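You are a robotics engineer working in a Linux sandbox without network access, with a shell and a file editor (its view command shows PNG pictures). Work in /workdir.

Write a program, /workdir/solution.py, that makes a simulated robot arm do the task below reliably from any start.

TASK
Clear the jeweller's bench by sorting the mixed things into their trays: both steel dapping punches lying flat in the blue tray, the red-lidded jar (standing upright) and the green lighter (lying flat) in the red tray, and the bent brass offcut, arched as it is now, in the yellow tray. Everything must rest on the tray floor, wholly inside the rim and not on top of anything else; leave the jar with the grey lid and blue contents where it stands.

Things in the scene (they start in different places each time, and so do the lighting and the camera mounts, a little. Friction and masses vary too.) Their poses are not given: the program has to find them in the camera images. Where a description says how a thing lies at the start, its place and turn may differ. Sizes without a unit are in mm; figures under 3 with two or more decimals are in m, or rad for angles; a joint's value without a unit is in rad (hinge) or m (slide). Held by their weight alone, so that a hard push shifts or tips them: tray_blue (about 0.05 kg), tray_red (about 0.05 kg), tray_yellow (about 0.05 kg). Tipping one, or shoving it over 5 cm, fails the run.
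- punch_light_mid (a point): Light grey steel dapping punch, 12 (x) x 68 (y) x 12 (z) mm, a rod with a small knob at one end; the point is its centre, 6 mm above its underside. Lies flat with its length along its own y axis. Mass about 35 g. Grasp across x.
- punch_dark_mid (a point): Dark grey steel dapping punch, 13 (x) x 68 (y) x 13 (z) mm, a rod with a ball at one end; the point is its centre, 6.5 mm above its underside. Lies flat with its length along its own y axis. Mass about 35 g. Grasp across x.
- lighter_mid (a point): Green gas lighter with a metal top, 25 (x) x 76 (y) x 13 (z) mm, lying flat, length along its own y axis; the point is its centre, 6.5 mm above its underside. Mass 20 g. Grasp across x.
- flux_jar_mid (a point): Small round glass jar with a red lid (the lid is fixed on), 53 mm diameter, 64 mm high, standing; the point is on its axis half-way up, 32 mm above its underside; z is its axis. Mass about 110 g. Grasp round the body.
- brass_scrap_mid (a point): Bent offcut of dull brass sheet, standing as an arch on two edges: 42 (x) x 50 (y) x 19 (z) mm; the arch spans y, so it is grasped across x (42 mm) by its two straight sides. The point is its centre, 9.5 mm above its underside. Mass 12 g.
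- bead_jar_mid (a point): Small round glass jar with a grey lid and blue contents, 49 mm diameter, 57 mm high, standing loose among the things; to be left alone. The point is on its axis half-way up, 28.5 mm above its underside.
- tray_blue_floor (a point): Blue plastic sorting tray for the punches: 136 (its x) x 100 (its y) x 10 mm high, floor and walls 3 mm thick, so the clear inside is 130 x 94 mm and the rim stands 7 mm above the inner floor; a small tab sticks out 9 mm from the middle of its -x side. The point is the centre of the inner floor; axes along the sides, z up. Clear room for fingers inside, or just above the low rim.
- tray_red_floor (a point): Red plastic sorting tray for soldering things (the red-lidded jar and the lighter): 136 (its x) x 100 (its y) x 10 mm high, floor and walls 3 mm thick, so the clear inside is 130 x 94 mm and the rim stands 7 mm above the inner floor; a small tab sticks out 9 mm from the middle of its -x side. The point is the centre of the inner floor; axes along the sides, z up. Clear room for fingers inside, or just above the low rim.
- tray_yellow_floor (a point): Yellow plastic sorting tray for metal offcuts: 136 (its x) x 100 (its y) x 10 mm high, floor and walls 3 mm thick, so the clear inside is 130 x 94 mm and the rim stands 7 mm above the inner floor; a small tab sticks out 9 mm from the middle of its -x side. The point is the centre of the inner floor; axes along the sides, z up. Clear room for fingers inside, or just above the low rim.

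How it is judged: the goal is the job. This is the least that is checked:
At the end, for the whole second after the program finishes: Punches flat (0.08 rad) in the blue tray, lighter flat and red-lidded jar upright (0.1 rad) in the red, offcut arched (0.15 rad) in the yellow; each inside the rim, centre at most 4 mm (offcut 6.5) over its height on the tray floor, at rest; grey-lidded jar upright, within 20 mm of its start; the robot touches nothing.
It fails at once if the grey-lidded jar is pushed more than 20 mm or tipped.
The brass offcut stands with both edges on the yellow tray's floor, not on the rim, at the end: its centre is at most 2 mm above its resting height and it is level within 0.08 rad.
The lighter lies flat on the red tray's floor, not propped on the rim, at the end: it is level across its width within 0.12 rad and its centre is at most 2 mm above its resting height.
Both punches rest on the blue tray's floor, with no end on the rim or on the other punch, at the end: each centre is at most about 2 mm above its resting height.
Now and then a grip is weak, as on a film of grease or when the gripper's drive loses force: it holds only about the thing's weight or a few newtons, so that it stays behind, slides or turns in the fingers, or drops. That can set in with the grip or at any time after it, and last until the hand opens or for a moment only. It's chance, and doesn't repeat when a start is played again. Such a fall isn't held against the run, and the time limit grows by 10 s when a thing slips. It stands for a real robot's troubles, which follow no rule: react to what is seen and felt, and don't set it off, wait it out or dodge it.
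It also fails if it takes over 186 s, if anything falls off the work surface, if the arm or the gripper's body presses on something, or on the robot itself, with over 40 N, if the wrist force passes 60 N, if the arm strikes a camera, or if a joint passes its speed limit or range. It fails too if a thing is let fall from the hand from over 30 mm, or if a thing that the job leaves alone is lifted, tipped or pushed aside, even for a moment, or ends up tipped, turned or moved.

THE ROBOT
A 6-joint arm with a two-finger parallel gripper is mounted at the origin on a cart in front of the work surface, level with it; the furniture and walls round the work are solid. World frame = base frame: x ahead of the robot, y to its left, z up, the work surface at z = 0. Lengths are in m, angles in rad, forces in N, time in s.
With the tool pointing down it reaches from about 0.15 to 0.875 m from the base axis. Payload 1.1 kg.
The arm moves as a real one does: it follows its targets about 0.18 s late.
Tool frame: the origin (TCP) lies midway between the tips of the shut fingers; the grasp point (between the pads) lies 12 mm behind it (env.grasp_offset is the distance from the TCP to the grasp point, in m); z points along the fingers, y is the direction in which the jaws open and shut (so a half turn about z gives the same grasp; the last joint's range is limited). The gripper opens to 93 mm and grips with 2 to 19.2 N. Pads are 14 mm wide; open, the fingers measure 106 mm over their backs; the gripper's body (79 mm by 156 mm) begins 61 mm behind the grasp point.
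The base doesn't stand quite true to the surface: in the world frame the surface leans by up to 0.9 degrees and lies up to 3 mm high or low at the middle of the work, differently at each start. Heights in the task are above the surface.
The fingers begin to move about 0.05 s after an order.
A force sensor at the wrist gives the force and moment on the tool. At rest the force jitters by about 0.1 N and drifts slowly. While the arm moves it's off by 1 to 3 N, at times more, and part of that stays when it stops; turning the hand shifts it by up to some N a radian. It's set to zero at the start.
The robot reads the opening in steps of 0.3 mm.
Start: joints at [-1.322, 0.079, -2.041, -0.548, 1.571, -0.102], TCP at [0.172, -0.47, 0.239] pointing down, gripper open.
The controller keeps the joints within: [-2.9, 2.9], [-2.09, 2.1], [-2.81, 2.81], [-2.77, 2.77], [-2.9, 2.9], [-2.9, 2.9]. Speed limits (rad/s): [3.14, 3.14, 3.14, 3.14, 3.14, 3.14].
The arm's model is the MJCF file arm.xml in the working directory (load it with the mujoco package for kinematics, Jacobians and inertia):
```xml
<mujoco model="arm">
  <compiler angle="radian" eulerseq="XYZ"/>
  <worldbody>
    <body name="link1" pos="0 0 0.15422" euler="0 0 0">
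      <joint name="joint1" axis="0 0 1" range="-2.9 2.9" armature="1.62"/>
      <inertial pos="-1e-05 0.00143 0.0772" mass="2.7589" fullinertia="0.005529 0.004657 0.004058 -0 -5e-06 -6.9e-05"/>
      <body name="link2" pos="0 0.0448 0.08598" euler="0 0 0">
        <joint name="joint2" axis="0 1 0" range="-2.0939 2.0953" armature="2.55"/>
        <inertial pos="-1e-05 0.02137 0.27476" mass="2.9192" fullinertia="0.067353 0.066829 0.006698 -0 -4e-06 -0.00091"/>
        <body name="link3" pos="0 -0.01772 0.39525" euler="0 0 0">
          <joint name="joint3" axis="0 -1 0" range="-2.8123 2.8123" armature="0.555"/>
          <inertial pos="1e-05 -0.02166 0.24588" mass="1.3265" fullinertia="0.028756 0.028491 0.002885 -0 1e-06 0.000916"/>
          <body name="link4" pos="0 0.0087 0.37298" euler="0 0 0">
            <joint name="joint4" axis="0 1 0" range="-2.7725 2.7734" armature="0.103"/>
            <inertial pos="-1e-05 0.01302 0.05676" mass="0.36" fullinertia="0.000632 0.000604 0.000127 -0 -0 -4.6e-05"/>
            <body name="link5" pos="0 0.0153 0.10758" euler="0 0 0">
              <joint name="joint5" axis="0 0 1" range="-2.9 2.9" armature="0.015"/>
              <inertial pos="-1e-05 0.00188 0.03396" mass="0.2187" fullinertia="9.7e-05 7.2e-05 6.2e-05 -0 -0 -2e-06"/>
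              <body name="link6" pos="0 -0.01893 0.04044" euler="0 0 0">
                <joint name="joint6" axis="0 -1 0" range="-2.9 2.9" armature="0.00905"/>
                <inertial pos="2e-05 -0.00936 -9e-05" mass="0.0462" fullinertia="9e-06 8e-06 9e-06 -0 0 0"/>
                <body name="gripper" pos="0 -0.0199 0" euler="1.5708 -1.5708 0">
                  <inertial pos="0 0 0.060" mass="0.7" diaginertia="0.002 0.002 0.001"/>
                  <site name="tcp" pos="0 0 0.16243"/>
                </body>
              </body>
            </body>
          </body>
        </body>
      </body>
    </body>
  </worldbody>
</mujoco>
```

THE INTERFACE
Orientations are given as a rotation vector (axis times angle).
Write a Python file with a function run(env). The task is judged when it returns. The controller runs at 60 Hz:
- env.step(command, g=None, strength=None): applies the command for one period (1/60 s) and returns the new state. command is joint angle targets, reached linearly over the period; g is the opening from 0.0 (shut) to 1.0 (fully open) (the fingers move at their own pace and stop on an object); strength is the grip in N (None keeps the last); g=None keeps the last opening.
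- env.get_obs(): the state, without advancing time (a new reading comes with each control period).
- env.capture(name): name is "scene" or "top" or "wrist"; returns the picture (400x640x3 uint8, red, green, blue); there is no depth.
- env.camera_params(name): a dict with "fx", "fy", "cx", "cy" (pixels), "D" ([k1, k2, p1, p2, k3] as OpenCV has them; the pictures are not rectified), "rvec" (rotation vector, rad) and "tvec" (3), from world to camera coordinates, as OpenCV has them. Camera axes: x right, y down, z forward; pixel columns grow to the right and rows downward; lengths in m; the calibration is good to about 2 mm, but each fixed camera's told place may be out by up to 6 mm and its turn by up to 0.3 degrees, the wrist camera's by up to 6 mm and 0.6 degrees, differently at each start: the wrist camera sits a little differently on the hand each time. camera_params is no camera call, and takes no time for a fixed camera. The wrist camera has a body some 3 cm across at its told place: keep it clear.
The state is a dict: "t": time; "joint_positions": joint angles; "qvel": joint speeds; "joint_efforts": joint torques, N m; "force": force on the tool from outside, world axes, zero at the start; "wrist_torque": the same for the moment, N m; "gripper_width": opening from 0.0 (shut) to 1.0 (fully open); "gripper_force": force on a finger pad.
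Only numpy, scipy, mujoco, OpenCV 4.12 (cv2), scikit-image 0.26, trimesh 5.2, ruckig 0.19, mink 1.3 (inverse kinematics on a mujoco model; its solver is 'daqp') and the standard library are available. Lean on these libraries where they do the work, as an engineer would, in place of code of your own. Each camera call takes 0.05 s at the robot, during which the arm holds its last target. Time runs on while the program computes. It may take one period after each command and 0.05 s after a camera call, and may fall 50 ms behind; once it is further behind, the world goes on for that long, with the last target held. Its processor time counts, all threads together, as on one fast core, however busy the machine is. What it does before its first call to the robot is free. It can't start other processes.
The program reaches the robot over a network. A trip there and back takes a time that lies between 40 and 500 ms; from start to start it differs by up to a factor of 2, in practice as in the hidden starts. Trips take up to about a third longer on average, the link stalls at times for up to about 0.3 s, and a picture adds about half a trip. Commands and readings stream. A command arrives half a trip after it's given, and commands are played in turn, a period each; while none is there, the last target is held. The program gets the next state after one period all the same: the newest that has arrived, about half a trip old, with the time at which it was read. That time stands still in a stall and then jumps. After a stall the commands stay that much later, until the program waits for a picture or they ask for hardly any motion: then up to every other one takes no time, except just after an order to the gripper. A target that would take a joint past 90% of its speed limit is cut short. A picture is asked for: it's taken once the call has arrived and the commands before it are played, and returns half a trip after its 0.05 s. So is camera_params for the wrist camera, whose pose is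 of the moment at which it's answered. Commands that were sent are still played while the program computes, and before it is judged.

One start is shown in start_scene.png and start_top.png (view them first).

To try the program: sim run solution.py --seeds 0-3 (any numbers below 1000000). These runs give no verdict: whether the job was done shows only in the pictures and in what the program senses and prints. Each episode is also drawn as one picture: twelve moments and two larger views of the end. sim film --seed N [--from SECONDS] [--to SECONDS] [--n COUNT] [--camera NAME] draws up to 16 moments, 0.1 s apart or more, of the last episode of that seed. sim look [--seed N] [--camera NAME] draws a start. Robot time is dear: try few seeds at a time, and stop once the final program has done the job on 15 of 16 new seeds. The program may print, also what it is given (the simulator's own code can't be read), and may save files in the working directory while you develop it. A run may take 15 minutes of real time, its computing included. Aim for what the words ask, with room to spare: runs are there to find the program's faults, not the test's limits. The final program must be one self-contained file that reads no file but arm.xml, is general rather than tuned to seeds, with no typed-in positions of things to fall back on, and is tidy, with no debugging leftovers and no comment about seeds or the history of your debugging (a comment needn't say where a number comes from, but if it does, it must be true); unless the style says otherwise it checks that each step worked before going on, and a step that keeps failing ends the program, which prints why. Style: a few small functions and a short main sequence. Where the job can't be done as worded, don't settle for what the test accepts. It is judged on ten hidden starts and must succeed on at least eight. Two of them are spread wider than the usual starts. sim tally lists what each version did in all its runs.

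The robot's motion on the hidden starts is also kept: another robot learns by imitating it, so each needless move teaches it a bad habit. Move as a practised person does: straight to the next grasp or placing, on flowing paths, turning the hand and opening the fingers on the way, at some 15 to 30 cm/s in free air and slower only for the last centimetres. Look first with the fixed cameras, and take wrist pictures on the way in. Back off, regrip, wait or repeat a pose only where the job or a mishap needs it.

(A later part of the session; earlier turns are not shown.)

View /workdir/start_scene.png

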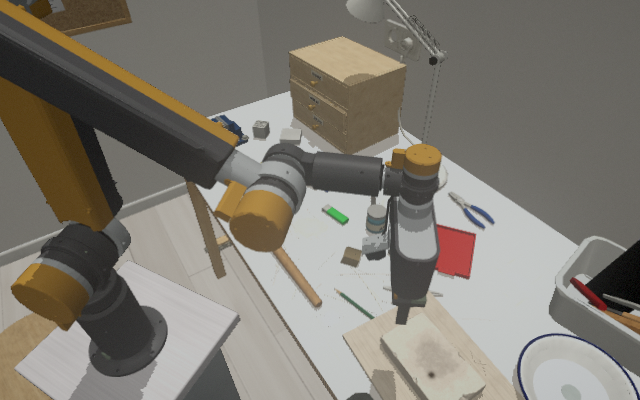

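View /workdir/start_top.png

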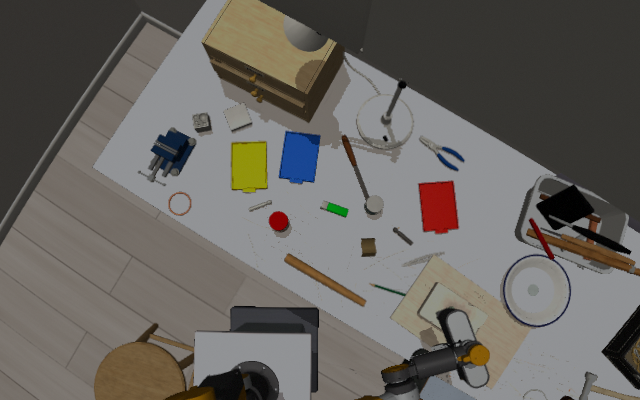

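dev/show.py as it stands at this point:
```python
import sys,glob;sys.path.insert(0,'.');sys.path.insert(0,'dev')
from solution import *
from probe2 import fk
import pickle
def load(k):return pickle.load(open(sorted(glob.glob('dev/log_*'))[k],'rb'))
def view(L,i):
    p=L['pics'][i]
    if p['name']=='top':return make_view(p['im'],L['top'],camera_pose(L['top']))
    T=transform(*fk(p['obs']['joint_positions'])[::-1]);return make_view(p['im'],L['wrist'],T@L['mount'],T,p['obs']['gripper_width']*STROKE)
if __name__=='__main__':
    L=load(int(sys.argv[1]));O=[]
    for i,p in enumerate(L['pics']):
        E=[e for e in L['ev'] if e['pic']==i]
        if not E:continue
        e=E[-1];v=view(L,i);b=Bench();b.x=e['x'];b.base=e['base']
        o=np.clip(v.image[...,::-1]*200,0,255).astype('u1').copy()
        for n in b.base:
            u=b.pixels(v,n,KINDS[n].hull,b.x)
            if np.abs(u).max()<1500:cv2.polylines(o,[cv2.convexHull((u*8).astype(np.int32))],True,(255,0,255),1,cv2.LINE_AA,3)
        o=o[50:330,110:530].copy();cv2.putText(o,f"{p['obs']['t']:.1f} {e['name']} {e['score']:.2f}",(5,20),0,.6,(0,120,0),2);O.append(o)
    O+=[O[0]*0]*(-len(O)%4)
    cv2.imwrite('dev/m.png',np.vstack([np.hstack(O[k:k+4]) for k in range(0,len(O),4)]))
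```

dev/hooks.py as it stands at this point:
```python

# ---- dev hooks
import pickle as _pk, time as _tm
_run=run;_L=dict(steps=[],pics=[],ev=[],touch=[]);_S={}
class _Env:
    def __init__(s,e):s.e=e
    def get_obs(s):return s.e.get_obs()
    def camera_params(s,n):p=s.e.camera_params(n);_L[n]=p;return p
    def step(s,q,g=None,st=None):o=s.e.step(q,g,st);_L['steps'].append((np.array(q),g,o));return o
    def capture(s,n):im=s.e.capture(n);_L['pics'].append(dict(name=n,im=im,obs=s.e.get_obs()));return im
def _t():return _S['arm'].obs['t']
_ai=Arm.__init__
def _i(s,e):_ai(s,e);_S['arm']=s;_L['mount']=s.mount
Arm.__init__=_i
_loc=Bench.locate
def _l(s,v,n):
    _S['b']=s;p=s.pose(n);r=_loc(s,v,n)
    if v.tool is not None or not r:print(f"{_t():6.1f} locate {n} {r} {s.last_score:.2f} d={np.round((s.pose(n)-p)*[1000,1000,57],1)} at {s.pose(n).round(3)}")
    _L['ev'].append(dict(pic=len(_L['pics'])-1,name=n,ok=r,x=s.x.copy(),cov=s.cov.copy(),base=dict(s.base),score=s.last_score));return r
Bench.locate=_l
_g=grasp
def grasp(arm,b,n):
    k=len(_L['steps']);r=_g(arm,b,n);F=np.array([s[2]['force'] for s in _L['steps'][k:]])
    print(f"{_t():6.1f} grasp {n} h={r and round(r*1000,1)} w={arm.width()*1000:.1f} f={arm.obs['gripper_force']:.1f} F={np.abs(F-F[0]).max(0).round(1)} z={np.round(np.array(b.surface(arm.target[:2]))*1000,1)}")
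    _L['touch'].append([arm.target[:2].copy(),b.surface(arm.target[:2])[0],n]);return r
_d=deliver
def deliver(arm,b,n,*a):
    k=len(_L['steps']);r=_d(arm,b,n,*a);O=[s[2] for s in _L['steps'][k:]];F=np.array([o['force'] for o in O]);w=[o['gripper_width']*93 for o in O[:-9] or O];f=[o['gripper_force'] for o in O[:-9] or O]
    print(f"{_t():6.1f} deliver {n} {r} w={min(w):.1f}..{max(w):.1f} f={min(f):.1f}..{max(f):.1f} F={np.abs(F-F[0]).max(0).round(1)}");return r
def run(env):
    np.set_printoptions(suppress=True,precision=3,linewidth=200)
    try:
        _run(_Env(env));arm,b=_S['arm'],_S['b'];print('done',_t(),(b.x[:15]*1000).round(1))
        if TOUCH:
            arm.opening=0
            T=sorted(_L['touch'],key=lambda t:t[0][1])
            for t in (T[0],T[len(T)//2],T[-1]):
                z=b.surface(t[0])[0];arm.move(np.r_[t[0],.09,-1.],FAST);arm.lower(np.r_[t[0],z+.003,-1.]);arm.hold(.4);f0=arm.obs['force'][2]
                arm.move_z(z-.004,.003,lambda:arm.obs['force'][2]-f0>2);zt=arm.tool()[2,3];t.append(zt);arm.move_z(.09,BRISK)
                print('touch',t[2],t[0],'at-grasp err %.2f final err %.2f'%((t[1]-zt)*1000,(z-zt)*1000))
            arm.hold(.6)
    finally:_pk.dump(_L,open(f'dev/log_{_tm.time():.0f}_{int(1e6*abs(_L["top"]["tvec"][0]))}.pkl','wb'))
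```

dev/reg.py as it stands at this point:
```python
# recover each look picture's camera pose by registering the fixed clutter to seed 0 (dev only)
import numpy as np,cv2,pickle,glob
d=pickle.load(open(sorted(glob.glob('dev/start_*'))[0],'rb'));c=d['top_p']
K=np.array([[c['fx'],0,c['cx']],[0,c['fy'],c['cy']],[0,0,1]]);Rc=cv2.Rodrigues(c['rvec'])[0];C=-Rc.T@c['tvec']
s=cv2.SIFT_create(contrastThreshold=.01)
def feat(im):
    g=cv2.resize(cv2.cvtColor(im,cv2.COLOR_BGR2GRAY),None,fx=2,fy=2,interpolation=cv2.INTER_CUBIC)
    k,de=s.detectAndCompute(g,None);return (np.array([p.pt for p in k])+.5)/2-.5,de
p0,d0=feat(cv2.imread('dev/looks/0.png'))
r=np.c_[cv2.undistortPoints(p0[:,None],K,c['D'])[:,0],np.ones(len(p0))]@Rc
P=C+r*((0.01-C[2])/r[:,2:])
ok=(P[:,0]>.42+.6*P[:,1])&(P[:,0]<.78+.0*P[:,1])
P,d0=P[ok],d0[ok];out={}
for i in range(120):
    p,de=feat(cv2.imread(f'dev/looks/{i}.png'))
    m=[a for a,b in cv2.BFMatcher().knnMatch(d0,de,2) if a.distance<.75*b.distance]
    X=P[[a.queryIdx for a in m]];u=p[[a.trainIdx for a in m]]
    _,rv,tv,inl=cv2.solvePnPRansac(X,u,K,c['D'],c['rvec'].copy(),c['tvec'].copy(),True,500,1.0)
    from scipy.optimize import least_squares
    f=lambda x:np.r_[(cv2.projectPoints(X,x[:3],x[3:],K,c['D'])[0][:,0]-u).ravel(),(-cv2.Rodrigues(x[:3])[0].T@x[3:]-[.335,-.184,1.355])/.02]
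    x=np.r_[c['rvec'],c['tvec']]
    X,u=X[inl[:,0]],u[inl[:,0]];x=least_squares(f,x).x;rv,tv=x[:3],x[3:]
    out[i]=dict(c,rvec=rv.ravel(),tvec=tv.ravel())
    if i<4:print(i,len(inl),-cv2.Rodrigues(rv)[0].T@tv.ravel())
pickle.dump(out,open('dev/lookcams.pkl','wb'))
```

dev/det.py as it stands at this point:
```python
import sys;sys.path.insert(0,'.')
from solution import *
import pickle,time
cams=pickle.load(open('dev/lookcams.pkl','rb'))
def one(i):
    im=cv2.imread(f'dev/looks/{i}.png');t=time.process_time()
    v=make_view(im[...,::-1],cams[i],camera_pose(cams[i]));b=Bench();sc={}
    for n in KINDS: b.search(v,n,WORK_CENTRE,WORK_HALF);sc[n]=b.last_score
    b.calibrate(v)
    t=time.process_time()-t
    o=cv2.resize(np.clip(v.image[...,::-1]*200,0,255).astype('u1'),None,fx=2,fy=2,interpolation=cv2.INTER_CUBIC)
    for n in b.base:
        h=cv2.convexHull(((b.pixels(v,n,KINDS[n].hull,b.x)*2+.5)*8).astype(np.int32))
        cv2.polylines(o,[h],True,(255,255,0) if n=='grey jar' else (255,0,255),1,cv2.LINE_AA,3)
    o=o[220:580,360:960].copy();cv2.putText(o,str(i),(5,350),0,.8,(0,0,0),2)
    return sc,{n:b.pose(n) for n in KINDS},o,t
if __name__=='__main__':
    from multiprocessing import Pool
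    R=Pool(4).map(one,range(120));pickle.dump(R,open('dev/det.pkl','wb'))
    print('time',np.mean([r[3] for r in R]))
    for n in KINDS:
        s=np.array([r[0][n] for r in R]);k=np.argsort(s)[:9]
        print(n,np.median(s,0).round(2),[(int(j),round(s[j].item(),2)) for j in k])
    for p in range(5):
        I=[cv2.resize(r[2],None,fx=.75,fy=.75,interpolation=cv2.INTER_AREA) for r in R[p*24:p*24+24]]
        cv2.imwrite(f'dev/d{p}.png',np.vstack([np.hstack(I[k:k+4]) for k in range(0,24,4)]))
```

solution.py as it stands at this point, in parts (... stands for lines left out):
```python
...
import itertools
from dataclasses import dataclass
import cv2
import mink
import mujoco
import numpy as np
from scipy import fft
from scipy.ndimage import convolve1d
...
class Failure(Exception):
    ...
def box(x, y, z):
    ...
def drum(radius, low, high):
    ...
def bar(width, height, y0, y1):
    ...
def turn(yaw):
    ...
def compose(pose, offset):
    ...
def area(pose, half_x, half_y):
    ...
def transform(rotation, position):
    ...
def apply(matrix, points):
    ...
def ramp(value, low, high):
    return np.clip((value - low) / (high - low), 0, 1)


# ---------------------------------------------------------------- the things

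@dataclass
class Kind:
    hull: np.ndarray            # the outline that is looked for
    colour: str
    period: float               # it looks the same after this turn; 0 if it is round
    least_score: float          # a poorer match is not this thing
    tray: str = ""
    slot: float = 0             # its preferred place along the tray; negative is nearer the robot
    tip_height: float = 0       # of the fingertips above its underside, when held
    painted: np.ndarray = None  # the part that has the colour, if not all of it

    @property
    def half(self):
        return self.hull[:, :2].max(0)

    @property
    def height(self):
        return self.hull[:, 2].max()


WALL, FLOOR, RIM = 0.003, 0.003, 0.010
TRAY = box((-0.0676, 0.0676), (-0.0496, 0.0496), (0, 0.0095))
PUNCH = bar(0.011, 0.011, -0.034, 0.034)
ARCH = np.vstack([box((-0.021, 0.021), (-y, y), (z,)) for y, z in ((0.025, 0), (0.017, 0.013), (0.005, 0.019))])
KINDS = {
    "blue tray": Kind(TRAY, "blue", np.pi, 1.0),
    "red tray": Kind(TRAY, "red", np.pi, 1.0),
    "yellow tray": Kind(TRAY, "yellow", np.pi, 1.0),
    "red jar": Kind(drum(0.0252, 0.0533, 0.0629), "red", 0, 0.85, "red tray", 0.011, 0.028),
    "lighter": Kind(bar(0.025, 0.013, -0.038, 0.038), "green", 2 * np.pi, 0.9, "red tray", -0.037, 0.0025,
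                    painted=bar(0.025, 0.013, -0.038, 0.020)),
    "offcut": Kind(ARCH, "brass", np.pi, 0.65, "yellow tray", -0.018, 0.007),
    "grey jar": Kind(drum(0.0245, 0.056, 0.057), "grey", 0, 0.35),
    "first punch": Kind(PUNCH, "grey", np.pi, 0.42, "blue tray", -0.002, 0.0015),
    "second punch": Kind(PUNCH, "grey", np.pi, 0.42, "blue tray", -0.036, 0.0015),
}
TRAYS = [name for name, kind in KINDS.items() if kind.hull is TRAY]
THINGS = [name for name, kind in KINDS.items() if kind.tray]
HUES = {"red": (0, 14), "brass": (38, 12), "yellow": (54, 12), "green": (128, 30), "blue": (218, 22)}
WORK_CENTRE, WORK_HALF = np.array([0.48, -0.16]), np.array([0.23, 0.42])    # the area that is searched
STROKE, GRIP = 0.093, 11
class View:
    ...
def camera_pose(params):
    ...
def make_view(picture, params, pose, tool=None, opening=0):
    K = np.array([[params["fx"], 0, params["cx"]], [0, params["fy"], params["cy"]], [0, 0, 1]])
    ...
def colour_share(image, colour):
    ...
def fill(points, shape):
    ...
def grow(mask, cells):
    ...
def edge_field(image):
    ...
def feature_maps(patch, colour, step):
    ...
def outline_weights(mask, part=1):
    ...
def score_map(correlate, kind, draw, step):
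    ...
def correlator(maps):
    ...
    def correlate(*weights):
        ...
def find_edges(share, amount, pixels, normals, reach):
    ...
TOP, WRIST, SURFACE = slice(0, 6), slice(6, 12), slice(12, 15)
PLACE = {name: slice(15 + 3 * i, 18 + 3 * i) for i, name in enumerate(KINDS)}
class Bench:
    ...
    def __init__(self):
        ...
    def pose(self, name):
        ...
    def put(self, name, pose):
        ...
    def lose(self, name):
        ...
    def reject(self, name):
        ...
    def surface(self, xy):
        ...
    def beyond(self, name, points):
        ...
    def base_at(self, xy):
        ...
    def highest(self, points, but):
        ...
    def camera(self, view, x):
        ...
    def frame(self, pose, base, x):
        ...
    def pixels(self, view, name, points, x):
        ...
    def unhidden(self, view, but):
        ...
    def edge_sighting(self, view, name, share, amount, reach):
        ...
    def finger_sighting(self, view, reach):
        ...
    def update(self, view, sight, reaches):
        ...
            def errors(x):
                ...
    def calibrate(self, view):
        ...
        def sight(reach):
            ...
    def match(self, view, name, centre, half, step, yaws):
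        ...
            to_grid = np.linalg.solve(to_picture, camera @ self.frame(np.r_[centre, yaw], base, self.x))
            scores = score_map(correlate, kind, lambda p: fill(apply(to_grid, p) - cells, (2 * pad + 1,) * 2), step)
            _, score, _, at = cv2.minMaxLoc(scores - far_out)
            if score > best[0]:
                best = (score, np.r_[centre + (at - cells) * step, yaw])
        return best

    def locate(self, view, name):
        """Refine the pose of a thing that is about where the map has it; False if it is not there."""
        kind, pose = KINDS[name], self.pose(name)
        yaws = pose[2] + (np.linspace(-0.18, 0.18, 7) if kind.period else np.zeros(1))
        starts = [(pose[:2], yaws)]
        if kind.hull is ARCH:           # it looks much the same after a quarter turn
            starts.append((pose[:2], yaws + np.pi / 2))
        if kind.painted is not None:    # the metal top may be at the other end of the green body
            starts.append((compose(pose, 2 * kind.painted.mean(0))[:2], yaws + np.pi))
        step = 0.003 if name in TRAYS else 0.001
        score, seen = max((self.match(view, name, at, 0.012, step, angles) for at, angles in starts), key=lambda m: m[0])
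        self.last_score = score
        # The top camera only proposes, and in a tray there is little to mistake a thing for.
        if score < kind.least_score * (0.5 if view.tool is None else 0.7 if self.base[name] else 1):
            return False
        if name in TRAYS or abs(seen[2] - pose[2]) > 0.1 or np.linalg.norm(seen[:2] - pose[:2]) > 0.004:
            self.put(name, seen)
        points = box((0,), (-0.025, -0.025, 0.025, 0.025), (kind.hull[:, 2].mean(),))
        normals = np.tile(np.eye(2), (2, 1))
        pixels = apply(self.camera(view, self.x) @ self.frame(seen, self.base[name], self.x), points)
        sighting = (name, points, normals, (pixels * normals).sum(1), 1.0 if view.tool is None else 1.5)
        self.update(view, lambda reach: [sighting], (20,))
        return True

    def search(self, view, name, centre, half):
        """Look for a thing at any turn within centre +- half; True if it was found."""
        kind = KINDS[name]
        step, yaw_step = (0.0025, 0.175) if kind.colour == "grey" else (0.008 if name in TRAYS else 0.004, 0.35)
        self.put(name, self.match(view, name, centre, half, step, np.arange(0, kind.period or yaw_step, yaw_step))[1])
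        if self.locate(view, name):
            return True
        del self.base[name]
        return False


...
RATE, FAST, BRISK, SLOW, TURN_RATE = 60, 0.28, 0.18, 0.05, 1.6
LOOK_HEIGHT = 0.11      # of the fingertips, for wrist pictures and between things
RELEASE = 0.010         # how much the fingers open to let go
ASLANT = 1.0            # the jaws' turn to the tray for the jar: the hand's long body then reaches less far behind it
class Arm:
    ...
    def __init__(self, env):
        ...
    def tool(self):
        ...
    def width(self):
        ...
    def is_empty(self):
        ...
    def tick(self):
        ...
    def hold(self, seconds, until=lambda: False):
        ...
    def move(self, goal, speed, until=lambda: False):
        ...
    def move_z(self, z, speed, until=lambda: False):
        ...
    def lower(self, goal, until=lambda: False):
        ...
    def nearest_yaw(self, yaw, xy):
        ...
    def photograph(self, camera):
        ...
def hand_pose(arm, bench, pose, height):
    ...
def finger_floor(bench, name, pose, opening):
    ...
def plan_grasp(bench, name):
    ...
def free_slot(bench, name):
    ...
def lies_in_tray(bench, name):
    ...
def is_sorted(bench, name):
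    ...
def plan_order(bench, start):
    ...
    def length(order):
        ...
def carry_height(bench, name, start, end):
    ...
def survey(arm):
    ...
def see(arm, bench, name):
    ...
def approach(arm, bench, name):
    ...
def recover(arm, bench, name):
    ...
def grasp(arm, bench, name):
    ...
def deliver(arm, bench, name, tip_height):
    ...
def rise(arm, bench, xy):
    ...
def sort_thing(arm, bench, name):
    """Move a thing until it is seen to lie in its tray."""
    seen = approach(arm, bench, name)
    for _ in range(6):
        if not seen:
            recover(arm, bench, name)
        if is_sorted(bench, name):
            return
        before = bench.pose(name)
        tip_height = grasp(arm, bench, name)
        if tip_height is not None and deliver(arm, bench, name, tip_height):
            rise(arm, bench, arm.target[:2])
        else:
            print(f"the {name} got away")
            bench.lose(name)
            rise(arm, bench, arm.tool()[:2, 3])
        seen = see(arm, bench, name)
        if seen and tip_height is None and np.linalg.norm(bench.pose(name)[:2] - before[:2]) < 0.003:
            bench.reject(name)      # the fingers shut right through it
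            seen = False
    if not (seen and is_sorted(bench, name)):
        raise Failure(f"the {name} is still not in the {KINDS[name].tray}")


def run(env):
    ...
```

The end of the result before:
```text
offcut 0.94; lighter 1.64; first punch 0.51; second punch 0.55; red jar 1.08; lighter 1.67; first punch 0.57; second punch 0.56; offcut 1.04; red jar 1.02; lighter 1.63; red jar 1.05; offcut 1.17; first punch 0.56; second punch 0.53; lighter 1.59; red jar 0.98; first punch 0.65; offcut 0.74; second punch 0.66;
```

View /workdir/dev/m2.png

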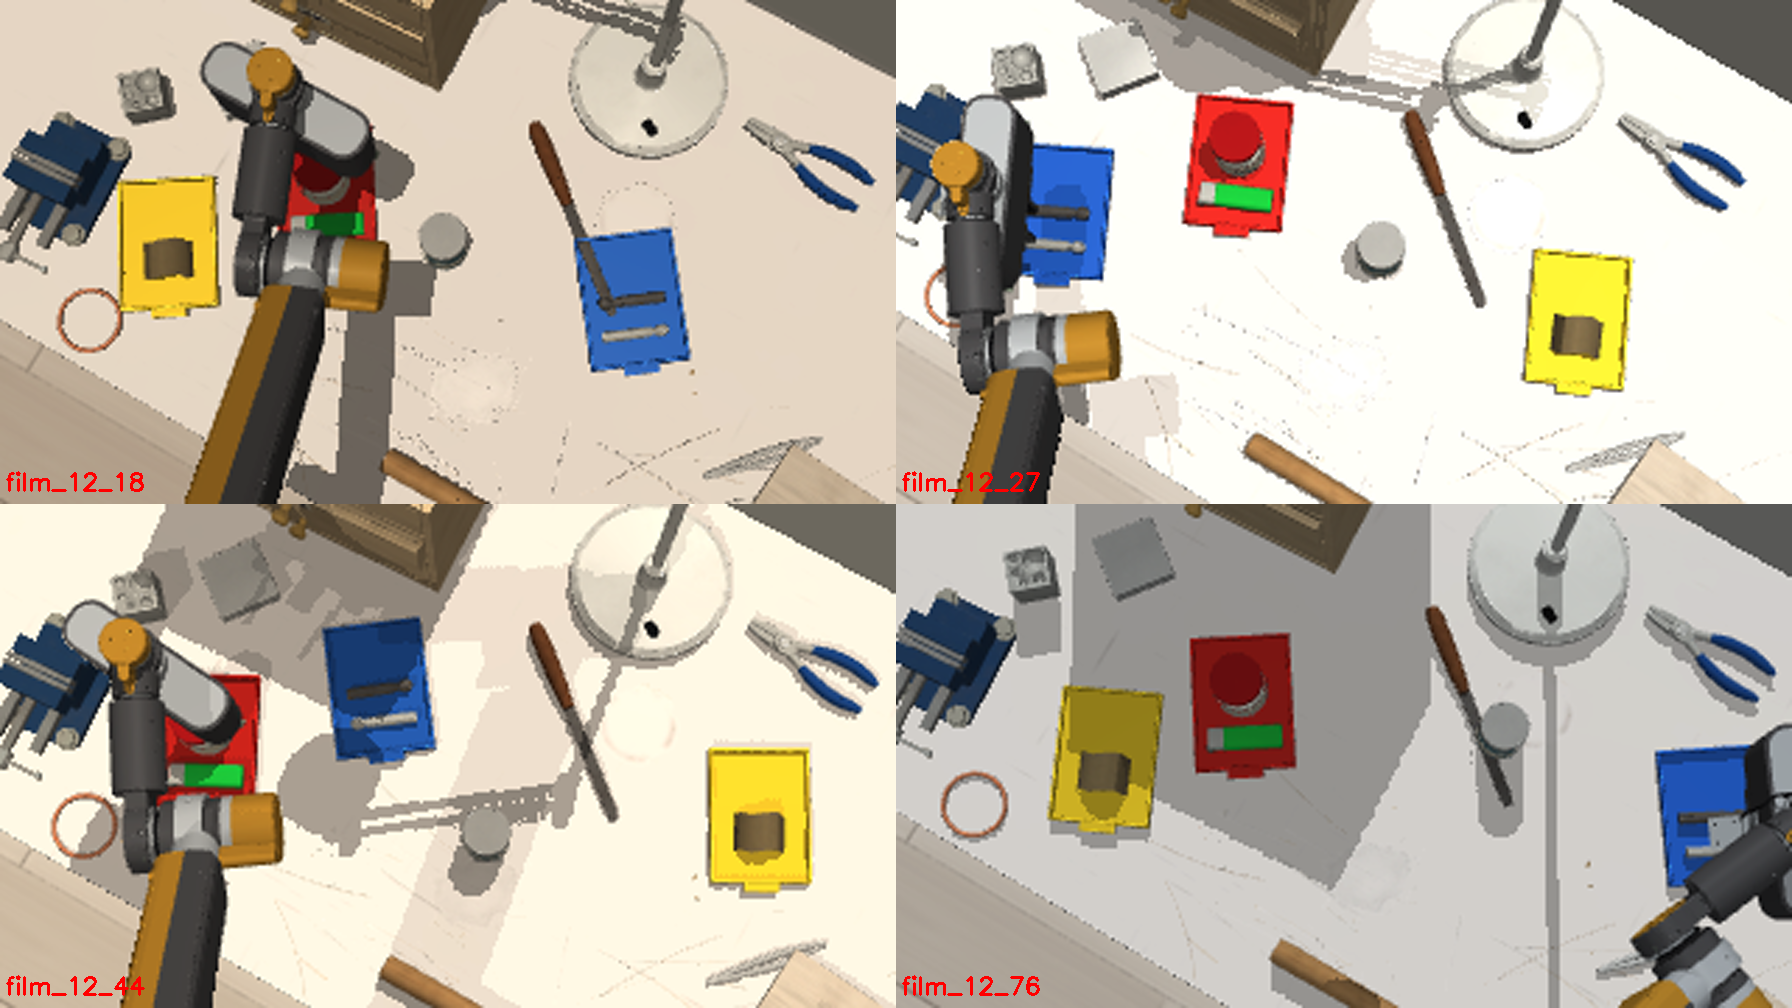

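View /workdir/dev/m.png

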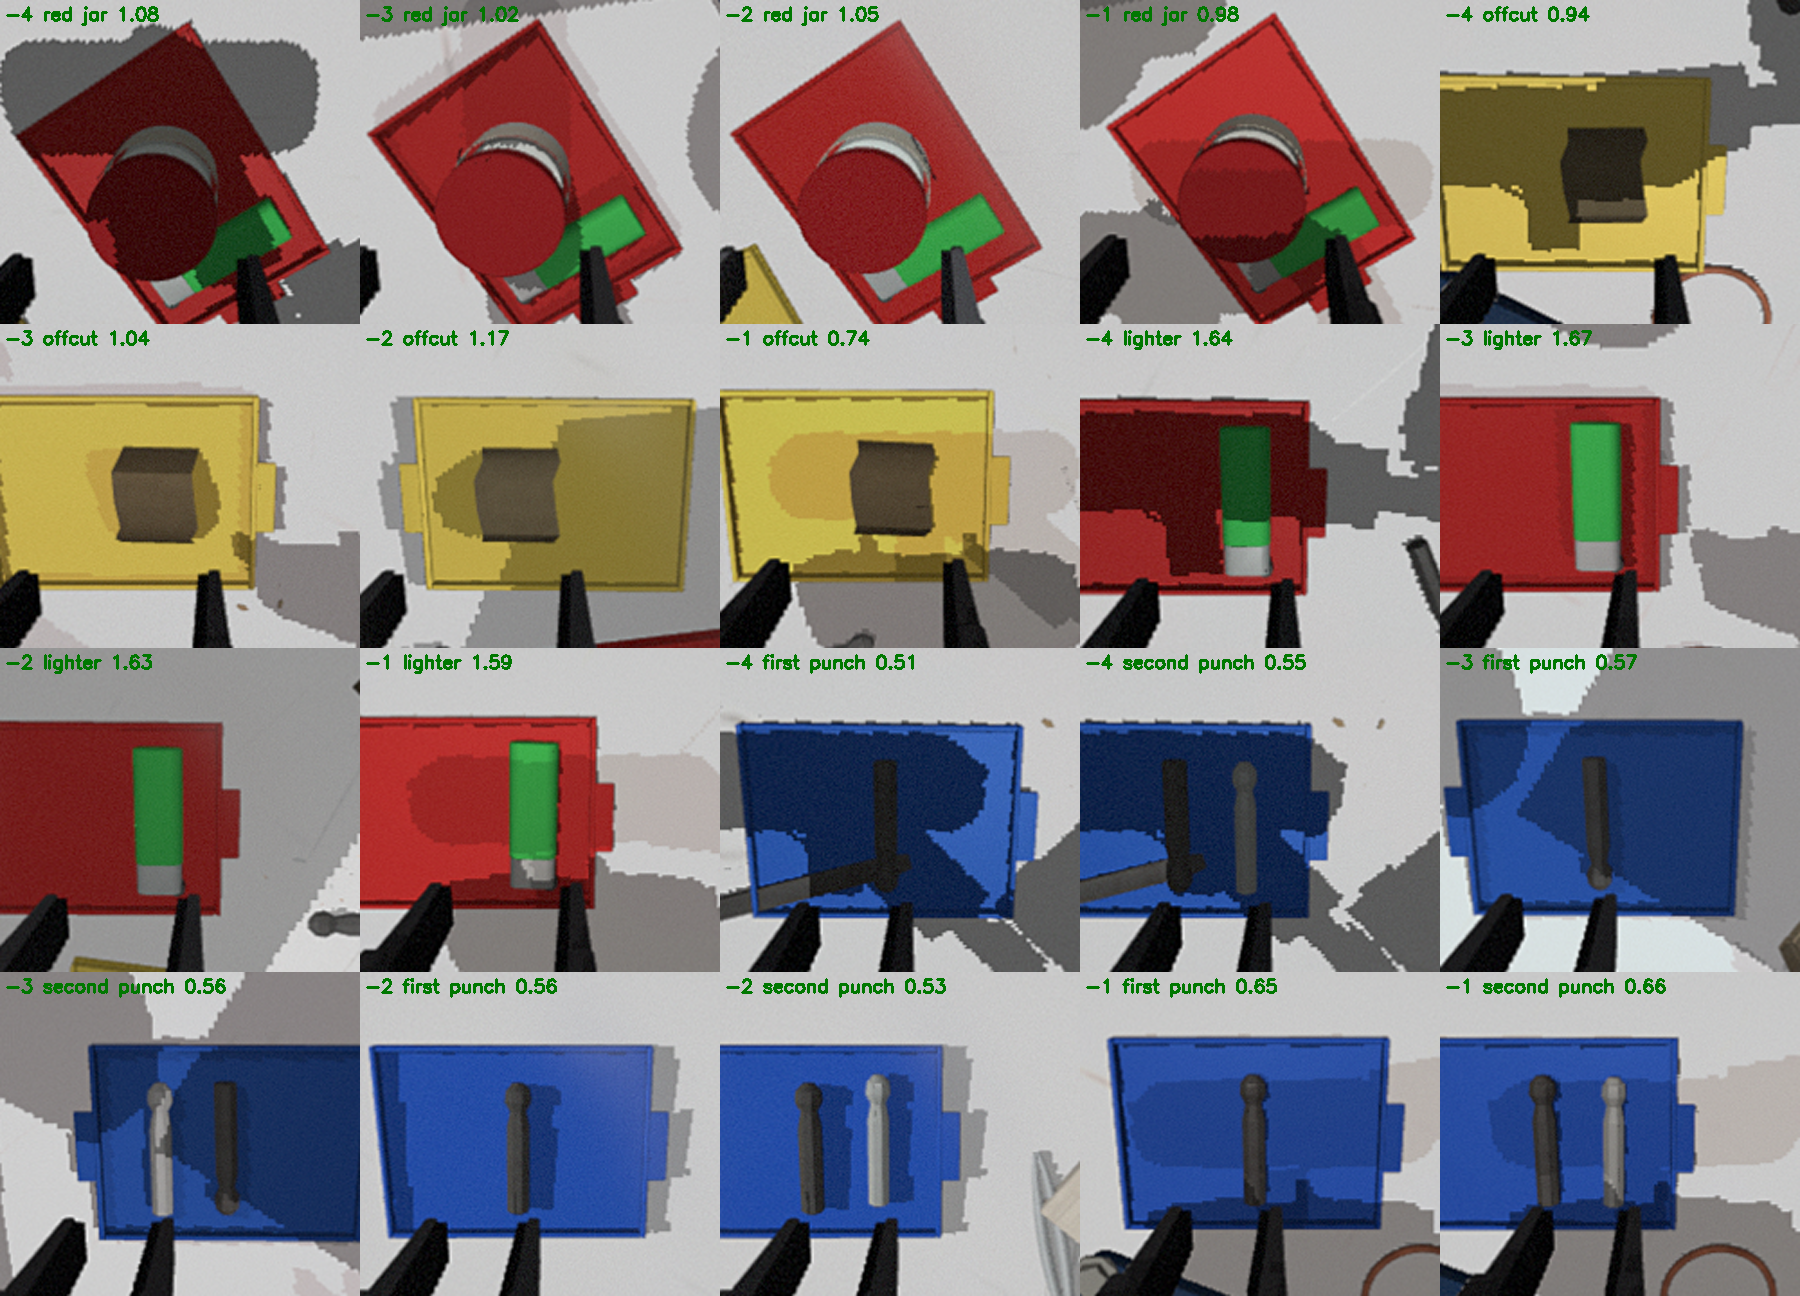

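```bash
cd /workdir; python - <<'E'
s=open('solution.py').read()
def rep(a,b):
    global s
    assert s.count(a)==1,(a,s.count(a));s=s.replace(a,b)
rep('''    def locate(self, view, name):
        """Refine the pose of a thing that is about where the map has it; False if it is not there."""''','''    def locate(self, view, name, demand=0.7):
        """Refine the pose of a thing that is about where the map has it; False if it is not there.

        demand scales the least score: a weaker match will do where the thing is expected.
        """''')
rep('''        # The top camera only proposes, and in a tray there is little to mistake a thing for.
        if score < kind.least_score * (0.5 if view.tool is None else 0.7 if self.base[name] else 1):
''','''        if score < demand * kind.least_score:
''')
rep("        if self.locate(view, name):\n            return True\n        del","        if self.locate(view, name, 0.5 if view.tool is None else 1):    # a wrist picture will check the top one\n            return True\n        del")
rep('"grey", 0, 0.35)','"grey", 0, 0.5)')
rep("            bench.lose(name)\n","            bench.lose(name)\n            arm.opening = STROKE    # shut fingers would hide it\n")
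open('solution.py','w').write(s)
s=open('dev/hooks.py').read()
s=s.replace("def _l(s,v,n):","def _l(s,v,n,*a):").replace("_loc(s,v,n)","_loc(s,v,n,*a)").replace("if v.tool is not None or not r:","if (v.tool is not None or not r) and (r or n!='grey jar'):")
open('dev/hooks.py','w').write(s)
E
cat > dev/arch.py <<'E'
from show import *
import solution as S
cams=pickle.load(open('dev/lookcams.pkl','rb'));R=pickle.load(open('dev/det.pkl','rb'))
cases=[]
for k in range(len(glob.glob('dev/log_*'))):
    L=load(k)
    for e in L['ev']:
        if e['name']=='offcut' and e['pic']>1:
            x=e['x'].copy()
            if e['base']['offcut']:x[PLACE['offcut']][2]=x[PLACE['yellow tray']][2]
            cases.append(('tray' if e['base']['offcut'] else 'hover',view(L,e['pic']),x,e['base']))
for i in range(120):
    x=np.zeros(42)
    for n in KINDS:x[PLACE[n]]=R[i][1][n]
    cases.append(('top',make_view(cv2.imread(f'dev/looks/{i}.png')[...,::-1],cams[i],camera_pose(cams[i])),x,{'offcut':0}))
cs=S.colour_share
def job(a):
    w,l,mode=a
    KINDS['offcut'].hull=np.vstack([box((-w,w),(-y,y),(z,)) for y,z in ((l,0),(.017,.013),(.005,.019))])
    def share(im,c):
        h,s,_=cv2.split(cv2.cvtColor(im+np.float32(.02),cv2.COLOR_RGB2HSV))
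        v=ramp(s,.05,.16) if mode==0 else np.sqrt(ramp(s,.05,.35))
        r=v*ramp(np.abs(h-38),12,7.2)
        return r*(1-ramp(s,.45,.55)*ramp(h,40,43)) if mode==2 else r
    S.colour_share=share;out={}
    for t,v,x,base in cases:
        b=Bench();b.x=x;b.base=base;p=b.pose('offcut');y=p[2]+np.linspace(-.12,.12,5)
        s=[b.match(v,'offcut',p[:2],.012,.001,y+d)[0] for d in(0,np.pi/2)]
        if t=='top':s.append(b.match(v,'offcut',WORK_CENTRE,WORK_HALF,.004,np.arange(0,np.pi,.35))[1]);s[2]=np.linalg.norm(s[2][:2]-p[:2])>.01
        out.setdefault(t,[]).append(s)
    return str(a)+''.join(f"  | {t} min {np.array(s)[:,0].min():.2f} margin {np.sort(np.array(s)[:,0]-np.array(s)[:,1])[:3].round(2)} med {np.median(np.array(s)[:,0]-np.array(s)[:,1]):.2f}" for t,s in out.items())+f" wrong {np.array(out['top'])[:,2].sum()}"
from multiprocessing import Pool
print('\n'.join(Pool(4).map(job,[(w,l,m) for w,l in((.021,.025),(.0195,.025),(.0195,.0245),(.0185,.025)) for m in(0,1,2)])))
E
OMP_NUM_THREADS=1 python dev/arch.py
```

```text
(0.021, 0.025, 0)  | hover min 1.07 margin [0.02 0.15 0.16] med 0.19  | tray min 0.72 margin [-0.06  0.04  0.11] med 0.16  | top min 0.87 margin [0.19 0.23 0.24] med 0.48 wrong 0.0
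(0.021, 0.025, 1)  | hover min 1.07 margin [0.02 0.14 0.16] med 0.19  | tray min 0.66 margin [-0.06  0.04  0.12] med 0.15  | top min 0.84 margin [0.16 0.24 0.25] med 0.44 wrong 0.0
(0.021, 0.025, 2)  | hover min 1.07 margin [0.01 0.14 0.16] med 0.18  | tray min 1.20 margin [0.09 0.12 0.19] med 0.19  | top min 0.84 margin [0.16 0.24 0.25] med 0.44 wrong 0.0
(0.0195, 0.025, 0)  | hover min 1.27 margin [0.34 0.35 0.36] med 0.52  | tray min 0.86 margin [0.21 0.29 0.29] med 0.40  | top min 1.04 margin [0.33 0.36 0.45] med 0.64 wrong 0.0
(0.0195, 0.025, 1)  | hover min 1.27 margin [0.33 0.4  0.42] med 0.49  | tray min 0.83 margin [0.2  0.29 0.29] med 0.40  | top min 1.01 margin [0.36 0.38 0.39] med 0.60 wrong 0.0
(0.0195, 0.025, 2)  | hover min 1.27 margin [0.33 0.4  0.42] med 0.49  | tray min 1.41 margin [0.44 0.51 0.51] med 0.52  | top min 1.01 margin [0.36 0.38 0.39] med 0.60 wrong 0.0
(0.0195, 0.0245, 0)  | hover min 1.27 margin [0.33 0.34 0.35] med 0.49  | tray min 0.85 margin [0.21 0.27 0.29] med 0.38  | top min 1.05 margin [0.35 0.35 0.39] med 0.62 wrong 0.0
(0.0195, 0.0245, 1)  | hover min 1.26 margin [0.34 0.39 0.4 ] med 0.47  | tray min 0.84 margin [0.21 0.26 0.28] med 0.38  | top min 1.02 margin [0.33 0.37 0.37] med 0.58 wrong 0.0
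(0.0195, 0.0245, 2)  | hover min 1.26 margin [0.33 0.39 0.4 ] med 0.47  | tray min 1.41 margin [0.44 0.48 0.49] med 0.50  | top min 1.02 margin [0.33 0.37 0.37] med 0.58 wrong 0.0
(0.0185, 0.025, 0)  | hover min 1.30 margin [0.34 0.44 0.51] med 0.63  | tray min 0.90 margin [0.26 0.29 0.39] med 0.41  | top min 1.10 margin [0.41 0.47 0.54] med 0.68 wrong 0.0
(0.0185, 0.025, 1)  | hover min 1.30 margin [0.43 0.49 0.5 ] med 0.60  | tray min 0.86 margin [0.25 0.29 0.37] med 0.41  | top min 1.07 margin [0.46 0.49 0.49] med 0.66 wrong 0.0
(0.0185, 0.025, 2)  | hover min 1.30 margin [0.43 0.49 0.5 ] med 0.60  | tray min 1.45 margin [0.55 0.58 0.59] med 0.64  | top min 1.07 margin [0.46 0.49 0.49] med 0.66 wrong 0.0
```

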